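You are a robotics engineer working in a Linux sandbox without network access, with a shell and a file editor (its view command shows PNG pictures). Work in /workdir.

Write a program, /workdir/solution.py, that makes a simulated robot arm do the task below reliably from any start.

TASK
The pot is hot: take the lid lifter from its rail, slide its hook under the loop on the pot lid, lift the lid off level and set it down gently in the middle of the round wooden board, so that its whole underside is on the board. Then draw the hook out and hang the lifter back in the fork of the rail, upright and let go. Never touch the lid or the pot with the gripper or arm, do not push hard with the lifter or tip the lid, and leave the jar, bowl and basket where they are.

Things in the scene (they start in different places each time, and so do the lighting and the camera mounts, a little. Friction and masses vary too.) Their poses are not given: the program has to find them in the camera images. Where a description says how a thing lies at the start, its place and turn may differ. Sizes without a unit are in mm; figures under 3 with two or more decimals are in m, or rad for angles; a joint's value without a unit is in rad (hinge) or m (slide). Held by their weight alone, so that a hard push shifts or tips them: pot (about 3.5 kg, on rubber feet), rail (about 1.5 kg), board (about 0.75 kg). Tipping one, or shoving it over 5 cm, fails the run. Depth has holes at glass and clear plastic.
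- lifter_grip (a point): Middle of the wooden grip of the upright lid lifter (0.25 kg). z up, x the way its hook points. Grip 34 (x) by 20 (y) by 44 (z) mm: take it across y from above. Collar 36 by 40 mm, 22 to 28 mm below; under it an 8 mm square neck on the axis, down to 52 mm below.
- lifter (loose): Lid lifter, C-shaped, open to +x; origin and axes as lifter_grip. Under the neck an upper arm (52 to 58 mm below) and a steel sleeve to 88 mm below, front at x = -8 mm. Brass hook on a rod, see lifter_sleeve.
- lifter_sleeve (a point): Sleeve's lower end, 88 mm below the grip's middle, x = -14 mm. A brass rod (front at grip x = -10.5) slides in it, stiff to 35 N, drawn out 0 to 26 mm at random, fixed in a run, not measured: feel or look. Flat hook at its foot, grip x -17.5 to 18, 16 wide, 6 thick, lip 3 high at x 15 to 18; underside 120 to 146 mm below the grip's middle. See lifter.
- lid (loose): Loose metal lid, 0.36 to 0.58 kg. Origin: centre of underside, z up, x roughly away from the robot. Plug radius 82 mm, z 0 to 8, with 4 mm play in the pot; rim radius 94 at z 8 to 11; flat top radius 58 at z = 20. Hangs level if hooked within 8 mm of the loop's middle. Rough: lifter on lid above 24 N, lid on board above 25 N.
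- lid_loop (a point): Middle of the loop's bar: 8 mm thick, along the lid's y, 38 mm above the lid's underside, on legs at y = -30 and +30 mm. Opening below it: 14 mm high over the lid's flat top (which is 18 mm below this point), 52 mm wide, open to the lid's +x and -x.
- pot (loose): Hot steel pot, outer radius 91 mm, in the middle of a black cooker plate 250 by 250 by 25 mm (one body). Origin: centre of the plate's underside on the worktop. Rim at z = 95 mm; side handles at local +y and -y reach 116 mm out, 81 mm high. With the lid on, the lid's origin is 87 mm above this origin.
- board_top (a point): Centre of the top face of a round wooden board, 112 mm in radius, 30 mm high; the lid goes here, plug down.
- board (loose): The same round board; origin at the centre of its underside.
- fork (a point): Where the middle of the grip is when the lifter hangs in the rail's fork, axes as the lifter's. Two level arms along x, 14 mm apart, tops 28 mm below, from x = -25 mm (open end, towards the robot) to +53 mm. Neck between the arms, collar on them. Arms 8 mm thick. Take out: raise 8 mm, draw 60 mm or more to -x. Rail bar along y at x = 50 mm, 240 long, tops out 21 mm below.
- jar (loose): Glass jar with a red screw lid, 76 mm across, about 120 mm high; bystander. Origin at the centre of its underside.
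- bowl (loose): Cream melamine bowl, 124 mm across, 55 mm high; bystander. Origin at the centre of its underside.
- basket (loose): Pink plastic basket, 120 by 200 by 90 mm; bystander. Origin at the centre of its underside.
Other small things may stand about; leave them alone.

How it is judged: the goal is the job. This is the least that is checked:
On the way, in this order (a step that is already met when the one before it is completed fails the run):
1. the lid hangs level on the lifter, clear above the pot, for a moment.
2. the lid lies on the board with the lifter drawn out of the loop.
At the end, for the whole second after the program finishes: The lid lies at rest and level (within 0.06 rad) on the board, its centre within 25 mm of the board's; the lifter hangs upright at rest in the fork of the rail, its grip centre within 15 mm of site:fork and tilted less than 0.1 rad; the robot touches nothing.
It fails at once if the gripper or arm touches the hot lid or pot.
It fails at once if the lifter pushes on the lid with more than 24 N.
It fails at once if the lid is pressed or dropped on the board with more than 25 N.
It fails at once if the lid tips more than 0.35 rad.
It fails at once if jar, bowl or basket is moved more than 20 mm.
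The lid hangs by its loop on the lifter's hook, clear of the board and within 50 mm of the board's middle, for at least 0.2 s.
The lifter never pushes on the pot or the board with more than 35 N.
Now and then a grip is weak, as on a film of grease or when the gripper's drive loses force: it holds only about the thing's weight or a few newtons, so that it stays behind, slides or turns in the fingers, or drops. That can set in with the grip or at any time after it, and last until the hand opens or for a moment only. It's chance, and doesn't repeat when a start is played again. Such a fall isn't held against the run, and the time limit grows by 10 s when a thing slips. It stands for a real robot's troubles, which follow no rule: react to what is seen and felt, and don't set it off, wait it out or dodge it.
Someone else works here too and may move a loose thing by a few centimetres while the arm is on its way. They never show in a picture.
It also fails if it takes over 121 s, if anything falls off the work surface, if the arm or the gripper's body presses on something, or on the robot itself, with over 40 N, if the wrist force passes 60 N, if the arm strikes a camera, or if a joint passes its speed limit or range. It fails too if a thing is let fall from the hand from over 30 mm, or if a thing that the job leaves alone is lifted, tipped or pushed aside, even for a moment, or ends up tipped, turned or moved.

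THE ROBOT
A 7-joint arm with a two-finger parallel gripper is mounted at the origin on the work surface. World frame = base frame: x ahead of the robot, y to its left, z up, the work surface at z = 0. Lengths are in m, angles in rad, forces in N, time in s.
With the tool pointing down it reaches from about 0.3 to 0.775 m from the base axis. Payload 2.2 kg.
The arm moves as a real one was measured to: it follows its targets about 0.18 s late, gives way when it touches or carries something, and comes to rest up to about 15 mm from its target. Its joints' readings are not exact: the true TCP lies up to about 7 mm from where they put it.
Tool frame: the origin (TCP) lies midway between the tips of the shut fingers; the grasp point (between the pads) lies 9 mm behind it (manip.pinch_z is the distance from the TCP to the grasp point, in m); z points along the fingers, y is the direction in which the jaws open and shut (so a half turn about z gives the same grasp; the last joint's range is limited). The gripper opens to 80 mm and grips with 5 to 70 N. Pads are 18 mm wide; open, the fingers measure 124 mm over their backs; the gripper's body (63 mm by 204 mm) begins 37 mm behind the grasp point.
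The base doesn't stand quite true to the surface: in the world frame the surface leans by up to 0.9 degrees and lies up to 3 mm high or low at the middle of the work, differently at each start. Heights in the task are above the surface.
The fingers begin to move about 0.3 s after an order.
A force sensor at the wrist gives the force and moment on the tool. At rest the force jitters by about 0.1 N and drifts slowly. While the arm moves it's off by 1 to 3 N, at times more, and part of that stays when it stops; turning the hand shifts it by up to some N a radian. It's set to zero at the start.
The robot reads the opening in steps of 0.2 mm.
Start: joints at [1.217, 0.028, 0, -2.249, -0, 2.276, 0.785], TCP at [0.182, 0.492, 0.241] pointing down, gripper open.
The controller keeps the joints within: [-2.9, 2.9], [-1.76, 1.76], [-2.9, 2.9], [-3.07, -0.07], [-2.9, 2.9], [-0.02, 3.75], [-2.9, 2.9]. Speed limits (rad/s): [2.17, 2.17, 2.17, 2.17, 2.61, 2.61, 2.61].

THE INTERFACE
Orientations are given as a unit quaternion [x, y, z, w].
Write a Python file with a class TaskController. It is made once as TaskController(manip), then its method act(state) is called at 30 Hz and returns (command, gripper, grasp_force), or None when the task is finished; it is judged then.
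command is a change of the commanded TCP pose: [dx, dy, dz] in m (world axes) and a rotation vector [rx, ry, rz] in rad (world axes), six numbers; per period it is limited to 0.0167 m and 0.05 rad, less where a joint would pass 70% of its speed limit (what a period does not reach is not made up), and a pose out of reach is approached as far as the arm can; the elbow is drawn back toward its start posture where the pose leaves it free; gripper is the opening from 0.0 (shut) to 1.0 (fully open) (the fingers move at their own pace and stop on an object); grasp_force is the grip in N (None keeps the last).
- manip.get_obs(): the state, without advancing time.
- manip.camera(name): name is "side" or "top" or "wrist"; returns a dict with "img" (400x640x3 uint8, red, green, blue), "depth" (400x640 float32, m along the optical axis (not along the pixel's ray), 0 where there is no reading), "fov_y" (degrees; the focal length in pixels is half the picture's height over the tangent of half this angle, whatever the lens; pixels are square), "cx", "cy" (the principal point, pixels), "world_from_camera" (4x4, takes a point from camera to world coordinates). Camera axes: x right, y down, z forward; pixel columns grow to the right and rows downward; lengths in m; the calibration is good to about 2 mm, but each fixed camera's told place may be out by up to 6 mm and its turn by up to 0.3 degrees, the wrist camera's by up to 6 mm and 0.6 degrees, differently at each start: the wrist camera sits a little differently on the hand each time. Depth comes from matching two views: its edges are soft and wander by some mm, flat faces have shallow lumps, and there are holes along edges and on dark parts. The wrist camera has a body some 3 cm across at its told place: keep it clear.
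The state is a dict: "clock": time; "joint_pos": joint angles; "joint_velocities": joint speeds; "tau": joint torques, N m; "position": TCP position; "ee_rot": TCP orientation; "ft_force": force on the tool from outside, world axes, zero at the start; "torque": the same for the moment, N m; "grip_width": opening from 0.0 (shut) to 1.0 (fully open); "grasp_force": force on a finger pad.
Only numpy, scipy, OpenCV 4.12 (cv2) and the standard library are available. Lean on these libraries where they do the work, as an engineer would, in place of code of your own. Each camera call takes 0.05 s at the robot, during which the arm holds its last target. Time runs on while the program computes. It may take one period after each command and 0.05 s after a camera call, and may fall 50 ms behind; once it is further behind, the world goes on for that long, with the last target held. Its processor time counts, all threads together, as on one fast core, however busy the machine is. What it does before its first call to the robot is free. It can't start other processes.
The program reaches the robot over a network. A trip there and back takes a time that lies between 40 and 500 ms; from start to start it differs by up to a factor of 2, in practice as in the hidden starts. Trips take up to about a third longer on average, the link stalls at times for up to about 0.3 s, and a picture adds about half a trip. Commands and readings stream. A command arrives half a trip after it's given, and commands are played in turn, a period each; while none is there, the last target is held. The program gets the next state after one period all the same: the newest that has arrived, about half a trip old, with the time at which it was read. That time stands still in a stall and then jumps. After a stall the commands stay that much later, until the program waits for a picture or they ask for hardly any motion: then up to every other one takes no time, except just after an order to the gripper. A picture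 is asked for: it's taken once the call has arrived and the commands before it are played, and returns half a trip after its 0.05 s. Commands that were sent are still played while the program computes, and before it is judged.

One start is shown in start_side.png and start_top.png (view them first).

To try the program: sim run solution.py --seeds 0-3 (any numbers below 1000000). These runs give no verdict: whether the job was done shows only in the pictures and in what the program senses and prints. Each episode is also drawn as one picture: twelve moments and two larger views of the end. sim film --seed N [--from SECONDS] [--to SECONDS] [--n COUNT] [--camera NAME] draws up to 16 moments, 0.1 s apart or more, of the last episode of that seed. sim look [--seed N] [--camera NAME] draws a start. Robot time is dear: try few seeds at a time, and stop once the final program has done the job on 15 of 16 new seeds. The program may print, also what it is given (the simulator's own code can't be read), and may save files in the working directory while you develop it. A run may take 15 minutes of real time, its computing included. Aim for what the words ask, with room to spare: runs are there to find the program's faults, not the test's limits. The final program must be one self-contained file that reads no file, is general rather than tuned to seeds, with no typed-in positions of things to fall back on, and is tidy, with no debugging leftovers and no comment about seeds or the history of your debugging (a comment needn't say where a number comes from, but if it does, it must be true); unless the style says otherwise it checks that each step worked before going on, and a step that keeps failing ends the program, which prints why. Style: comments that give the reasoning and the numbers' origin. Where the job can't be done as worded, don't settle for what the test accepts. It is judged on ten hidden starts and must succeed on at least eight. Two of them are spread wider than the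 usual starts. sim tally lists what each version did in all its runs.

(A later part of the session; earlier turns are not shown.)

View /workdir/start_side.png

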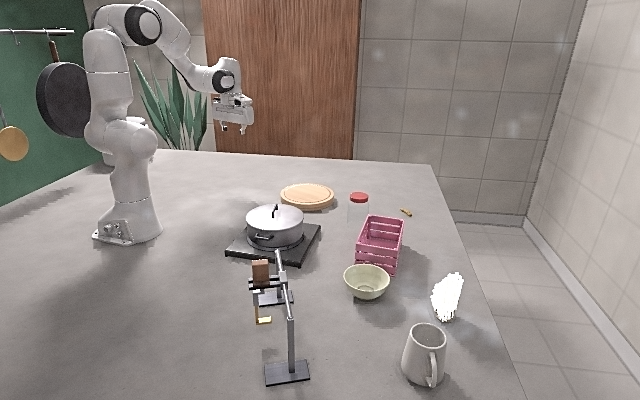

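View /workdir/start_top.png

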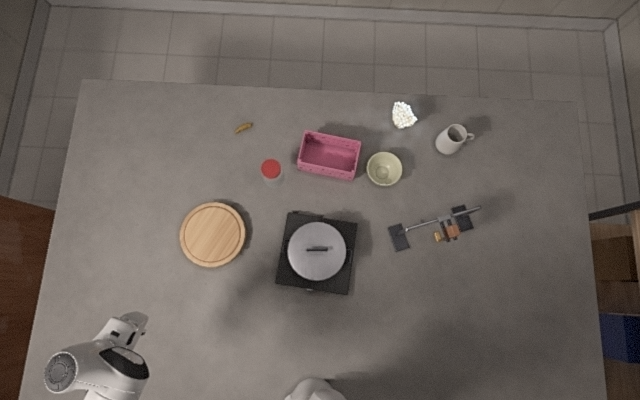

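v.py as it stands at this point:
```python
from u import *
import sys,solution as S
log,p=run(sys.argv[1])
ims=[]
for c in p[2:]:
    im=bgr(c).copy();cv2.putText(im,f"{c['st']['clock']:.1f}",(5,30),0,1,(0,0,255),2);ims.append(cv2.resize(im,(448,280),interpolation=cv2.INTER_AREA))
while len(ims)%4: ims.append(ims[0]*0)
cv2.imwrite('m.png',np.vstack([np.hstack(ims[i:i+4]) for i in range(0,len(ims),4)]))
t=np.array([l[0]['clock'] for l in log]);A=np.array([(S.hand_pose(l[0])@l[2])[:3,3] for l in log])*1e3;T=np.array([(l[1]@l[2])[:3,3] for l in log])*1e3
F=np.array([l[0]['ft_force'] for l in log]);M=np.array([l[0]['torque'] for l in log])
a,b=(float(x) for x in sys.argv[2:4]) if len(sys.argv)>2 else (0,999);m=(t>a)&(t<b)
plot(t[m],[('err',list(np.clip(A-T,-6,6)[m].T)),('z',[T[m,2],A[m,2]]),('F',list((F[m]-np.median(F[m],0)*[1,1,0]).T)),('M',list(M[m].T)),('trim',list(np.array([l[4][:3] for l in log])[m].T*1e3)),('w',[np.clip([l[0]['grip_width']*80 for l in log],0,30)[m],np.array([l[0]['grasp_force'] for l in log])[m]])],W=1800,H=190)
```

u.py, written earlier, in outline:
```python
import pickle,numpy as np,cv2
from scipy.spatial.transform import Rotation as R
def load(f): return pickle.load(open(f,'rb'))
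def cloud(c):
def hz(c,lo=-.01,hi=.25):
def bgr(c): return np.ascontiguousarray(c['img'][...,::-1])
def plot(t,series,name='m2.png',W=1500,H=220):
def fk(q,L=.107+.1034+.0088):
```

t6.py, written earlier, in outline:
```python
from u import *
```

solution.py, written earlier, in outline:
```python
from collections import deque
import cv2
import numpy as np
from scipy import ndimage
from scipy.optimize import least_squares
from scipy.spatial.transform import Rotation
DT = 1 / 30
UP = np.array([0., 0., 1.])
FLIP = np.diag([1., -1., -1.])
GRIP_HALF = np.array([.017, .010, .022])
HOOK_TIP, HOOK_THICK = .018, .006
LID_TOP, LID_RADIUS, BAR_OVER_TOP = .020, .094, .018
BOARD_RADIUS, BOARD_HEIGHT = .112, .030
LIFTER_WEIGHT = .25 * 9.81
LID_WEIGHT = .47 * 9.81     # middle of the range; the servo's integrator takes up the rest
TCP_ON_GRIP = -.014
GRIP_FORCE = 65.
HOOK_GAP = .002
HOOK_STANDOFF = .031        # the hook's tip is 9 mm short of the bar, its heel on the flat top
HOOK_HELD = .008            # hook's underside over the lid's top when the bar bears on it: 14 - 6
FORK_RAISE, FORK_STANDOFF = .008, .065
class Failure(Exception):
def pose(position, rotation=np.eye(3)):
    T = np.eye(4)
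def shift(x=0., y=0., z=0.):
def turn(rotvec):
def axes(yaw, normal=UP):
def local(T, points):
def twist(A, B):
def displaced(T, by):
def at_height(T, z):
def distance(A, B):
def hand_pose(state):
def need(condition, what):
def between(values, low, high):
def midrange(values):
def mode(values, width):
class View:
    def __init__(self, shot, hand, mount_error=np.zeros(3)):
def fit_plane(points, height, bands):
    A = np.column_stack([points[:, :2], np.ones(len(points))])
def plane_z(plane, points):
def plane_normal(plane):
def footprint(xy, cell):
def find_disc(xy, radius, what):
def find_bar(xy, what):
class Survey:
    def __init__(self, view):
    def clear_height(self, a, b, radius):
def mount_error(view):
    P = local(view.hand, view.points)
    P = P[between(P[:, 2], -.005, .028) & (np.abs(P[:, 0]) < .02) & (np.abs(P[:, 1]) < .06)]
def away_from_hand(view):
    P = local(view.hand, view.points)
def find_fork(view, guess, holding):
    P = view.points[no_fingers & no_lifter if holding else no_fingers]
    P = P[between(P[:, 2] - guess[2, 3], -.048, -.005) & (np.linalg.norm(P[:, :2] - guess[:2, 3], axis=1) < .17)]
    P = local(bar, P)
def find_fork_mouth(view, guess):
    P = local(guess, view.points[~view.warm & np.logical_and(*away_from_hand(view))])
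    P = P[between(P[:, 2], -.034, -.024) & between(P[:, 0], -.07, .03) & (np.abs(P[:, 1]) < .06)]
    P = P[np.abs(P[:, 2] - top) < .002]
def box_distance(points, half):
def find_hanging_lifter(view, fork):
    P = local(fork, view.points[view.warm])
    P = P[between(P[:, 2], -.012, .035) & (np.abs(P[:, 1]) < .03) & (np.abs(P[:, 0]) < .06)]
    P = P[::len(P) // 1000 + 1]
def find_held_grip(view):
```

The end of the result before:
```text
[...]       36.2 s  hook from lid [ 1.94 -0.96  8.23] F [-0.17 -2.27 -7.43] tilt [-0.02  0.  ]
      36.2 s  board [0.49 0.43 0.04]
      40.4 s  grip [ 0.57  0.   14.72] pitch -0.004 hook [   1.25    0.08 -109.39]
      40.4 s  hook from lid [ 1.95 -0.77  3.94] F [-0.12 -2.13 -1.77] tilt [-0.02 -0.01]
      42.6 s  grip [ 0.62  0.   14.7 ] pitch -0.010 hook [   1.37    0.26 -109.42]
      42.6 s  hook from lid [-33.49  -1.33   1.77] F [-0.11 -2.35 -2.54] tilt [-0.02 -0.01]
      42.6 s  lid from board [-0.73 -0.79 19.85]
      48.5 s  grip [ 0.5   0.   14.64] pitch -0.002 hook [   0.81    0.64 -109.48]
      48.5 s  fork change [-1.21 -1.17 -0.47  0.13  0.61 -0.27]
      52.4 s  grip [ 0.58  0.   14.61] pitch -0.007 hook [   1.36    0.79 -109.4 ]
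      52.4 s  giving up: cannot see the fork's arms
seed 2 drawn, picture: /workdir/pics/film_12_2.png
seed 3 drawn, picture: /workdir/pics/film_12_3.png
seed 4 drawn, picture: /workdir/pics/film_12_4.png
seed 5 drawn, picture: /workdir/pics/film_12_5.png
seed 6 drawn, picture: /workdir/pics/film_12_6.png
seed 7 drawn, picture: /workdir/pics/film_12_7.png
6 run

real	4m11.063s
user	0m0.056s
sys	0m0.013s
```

```bash
cd /workdir; python3 v.py 0946 8 18; python3 -c "
from u import *
import solution as S
from t6 import scat
ims=[]
log,p=run('0946');ims+=[bgr(c) for c in p[-3:]]
log,p=run('7942');ims+=[bgr(c) for c in p[-2:]]
log,p=run('8dc7');c=p[-1];ims+=[bgr(c)]
cv2.imwrite('m.png',np.vstack([np.hstack(ims[:3]),np.hstack(ims[3:])]))
v=S.View(c,S.hand_pose(c['st']),c['me']);L=S.local(c['fork'],v.points)
cv2.imwrite('m3.png',scat([L[v.warm],L[~v.warm]],[(-80,50),(-60,60),(-60,0)],4))
"
```

View /workdir/m.png

View /workdir/m2.png

View /workdir/m3.png

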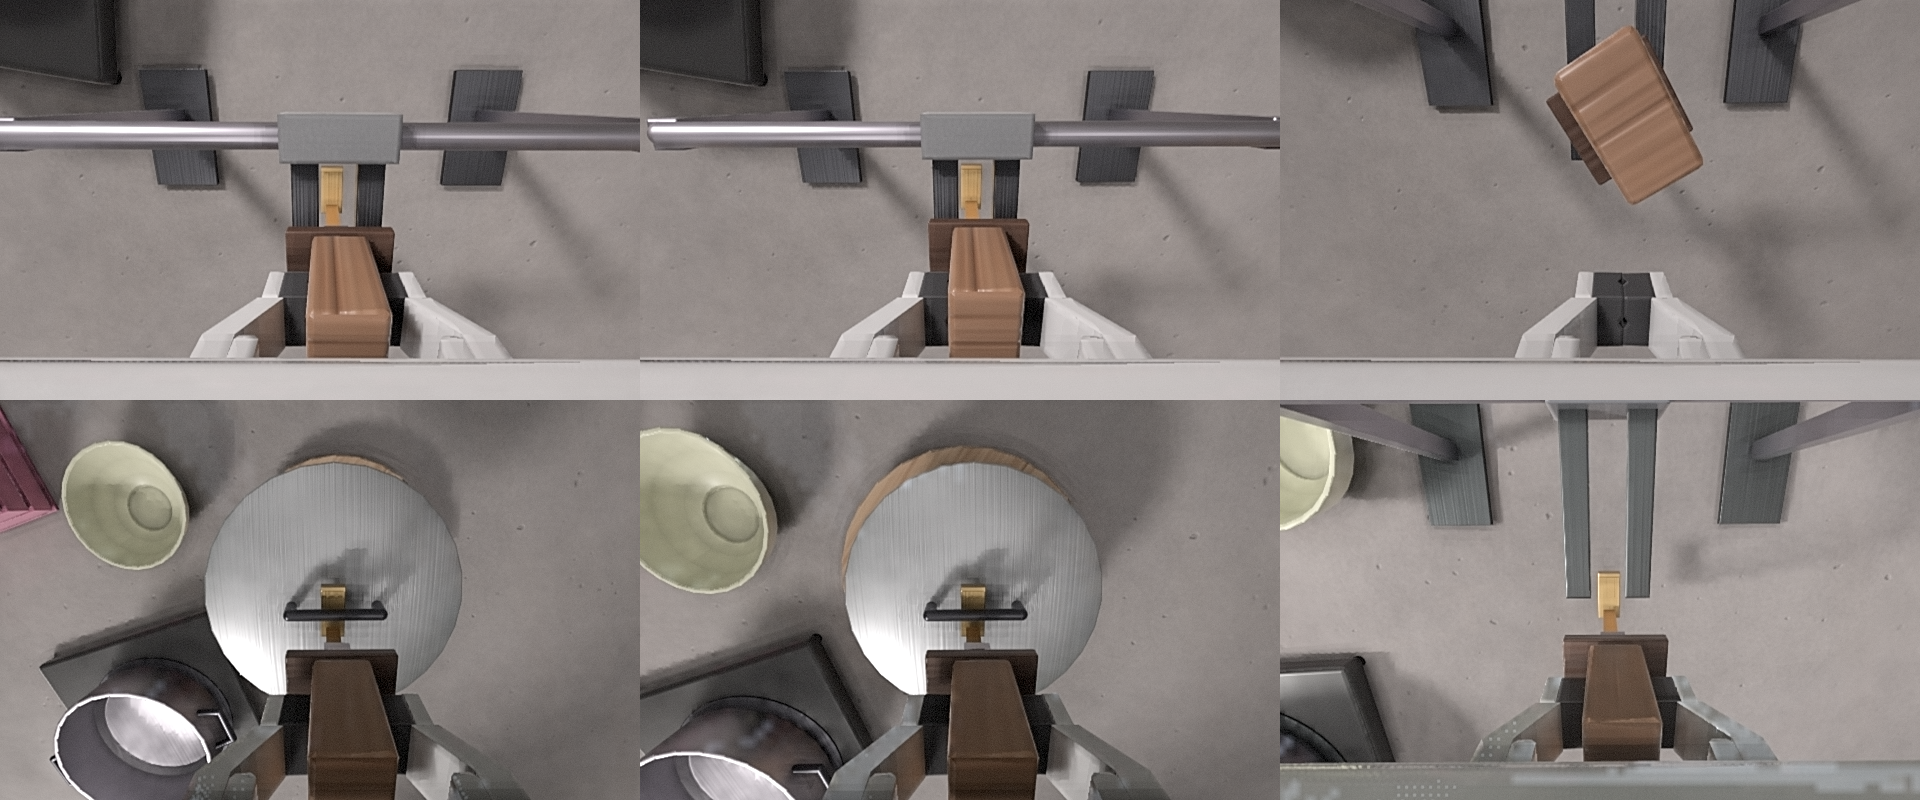

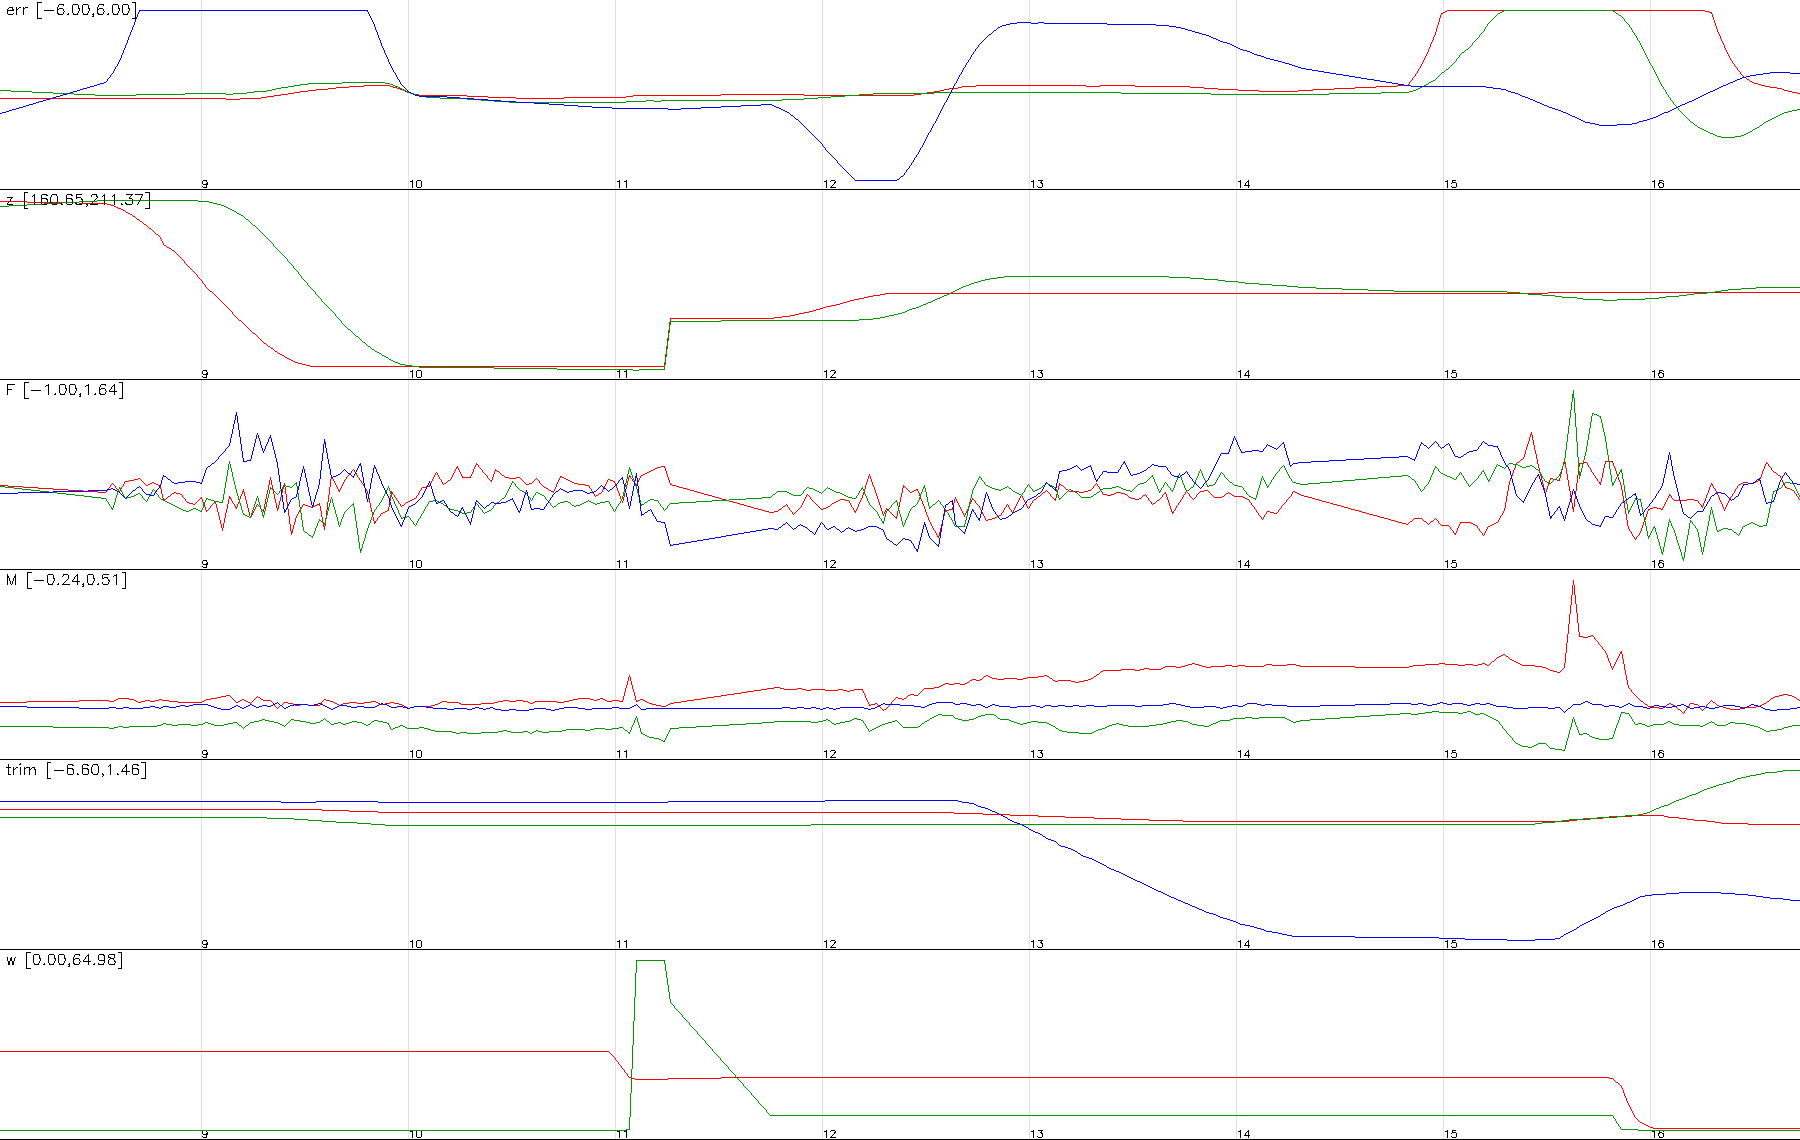

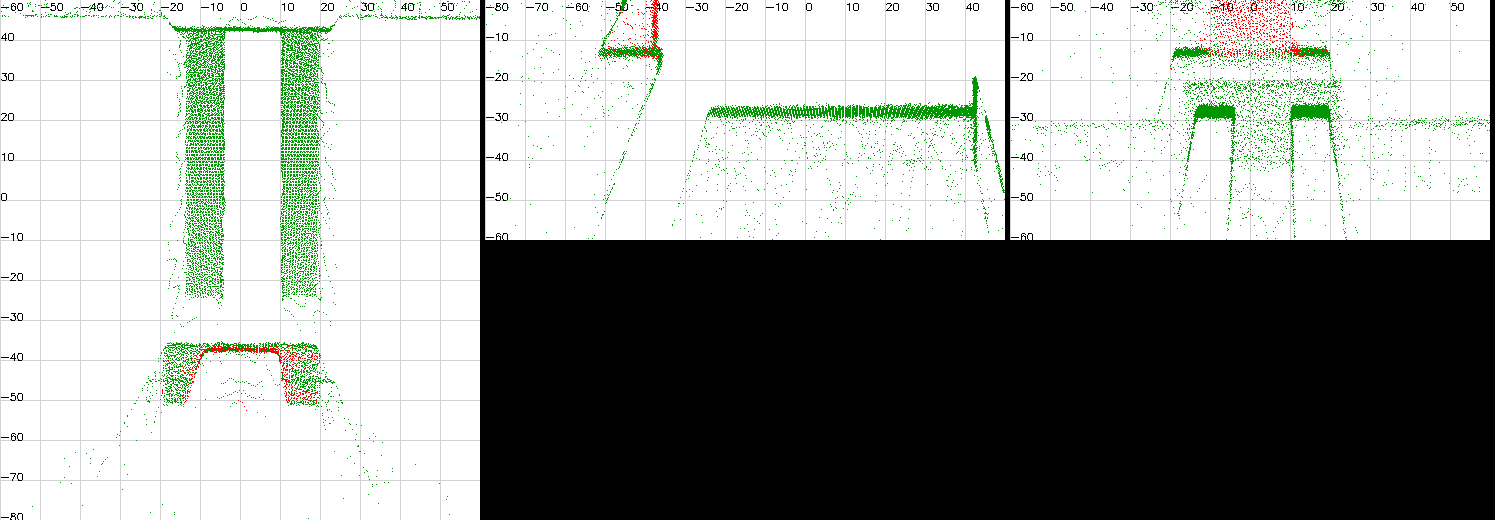

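```bash
cd /workdir; cat > t8.py <<'E'
from u import *
import solution as S
ims=[]
for n in ('179723','0fc4','20ba','8dc7','7942','3560'):
    log,p=run(n)
    c=p[0];P=cloud(c);ok=c['depth']>0;sv=S.Survey(S.View(c,np.eye(4)))
    med=lambda m:np.median(c['img'][m&ok],0)
    print(n,'top grip',med(np.linalg.norm(P-sv.fork[:3,3]-[0,0,.02],axis=-1)<.012),'board',med(np.linalg.norm(P-sv.board,axis=-1)<.1),end=' ')
    print('cam',S.local(S.hand_pose(p[1]['st']),p[1]['world_from_camera'][:3,3]),p[1]['fov_y'],p[2]['me'])
    for i in (9,10,12):
        c=p[i];ok=c['depth']>0;L=S.local(S.hand_pose(c['st']),cloud(c))-c['me'];m=(abs(L[...,1])<.005)&(L[...,0]>0.007)&(L[...,0]<.016)&(L[...,2]<-.09)
        if not (m&ok).any(): continue
        z=np.median(L[m&ok,2]);C=c['img'][m&ok].astype(float)
        lid=c['img'][ok&(abs(L[...,1])<.05)&(abs(L[...,1])>.012)&(abs(L[...,0])<.04)&(L[...,2]<-.09)].astype(float)
        print('   hook',np.median(C,0),np.percentile(C[:,0]/(C[:,2]+3),[5,50]),'lid',np.median(lid,0),np.percentile(lid[:,0]/(lid[:,2]+3),[50,99]))
        if i==10: ims.append(cv2.resize(bgr(c)[130:330,240:400],None,fx=2,fy=2))
cv2.imwrite('m.png',np.hstack(ims))
E
python3 t8.py
```

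View /workdir/m.png

```text
179723 top grip [138. 103.  84.] board [188. 158. 126.] cam [0.0671 0.0046 0.0919] 65.983945455763 [-0.0022  0.0043  0.0004]
   hook [138. 112.  85.] [1.5474 1.64  ] lid [138. 139. 137.] [0.986  1.0159]
   hook [121.5 100.   76.5] [1.4339 1.5618] lid [150. 151. 149.] [0.9865 1.0082]
   hook [124.5 102.   78. ] [1.4795 1.586 ] lid [140. 142. 140.] [0.9857 1.0161]
0fc4 top grip [120.  86.  64.] board [174. 143. 113.] cam [0.0671 0.0046 0.0919] 65.983945455763 [-0.0045 -0.0002 -0.001 ]
   hook [172. 137.  96.] [1.717  1.7525] lid [147. 145. 146.] [0.9891 1.    ]
   hook [153. 121.  83.] [1.7172 1.7619] lid [162. 159. 160.] [0.9888 1.    ]
   hook [154. 122.  84.] [1.6947 1.764 ] lid [145. 142. 143.] [0.9877 1.    ]
20ba top grip [118.  91.  74.] board [162. 133. 105.] cam [0.0671 0.0046 0.0919] 65.983945455763 [ 0.0006 -0.0001  0.002 ]
   hook [153. 126.  87.] [1.6559 1.7065] lid [146. 145. 145.] [0.987 1.   ]
   hook [141. 115.  80.] [1.6374 1.7108] lid [160.5 159.  159. ] [0.9881 1.    ]
   hook [143.5 117.   81. ] [1.6629 1.7108] lid [165. 163. 164.] [0.9886 1.    ]
8dc7 top grip [133. 102.  84.] board [146. 120.  97.] cam [0.0671 0.0046 0.0919] 65.983945455763 [ 0.001   0.0003 -0.0054]
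   hook [170. 142. 101.] [1.5943 1.6364] lid [168. 163. 164.] [1.0058 1.0261]
   hook [162. 136.  99.] [1.5468 1.5825] lid [180. 175. 176.] [1.0054 1.0182]
   hook [159.5 133.5  97. ] [1.5514 1.596 ] lid [181. 176. 177.] [1.0054 1.0191]
7942 top grip [159. 122.  97.] board [158. 127. 100.] cam [0.0671 0.0046 0.0919] 65.983945455763 [-0.0001 -0.0017  0.0035]
   hook [118.  97.  66.] [1.5604 1.7101] lid [136. 135. 135.] [0.9857 0.996 ]
   hook [48. 37. 22.] [1.4874 1.88  ] lid [138. 137. 137.] [0.9858 0.996 ]
   hook [130. 108.  74.] [1.0705 1.6575] lid [147. 146. 146.] [0.9872 0.9959]
3560 top grip [128.  98.  81.] board [169. 138. 110.] cam [0.0671 0.0046 0.0919] 65.983945455763 [0.0001 0.0022 0.0008]
   hook [162. 137.  95.] [1.4763 1.6596] lid [137. 137. 138.] [0.969  0.9851]
   hook [148. 125.  85.] [1.4621 1.6705] lid [152. 152. 153.] [0.9697 0.9847]
   hook [121. 101.  68.] [1.5983 1.7035] lid [144. 144. 146.] [0.9692 0.9851]
```

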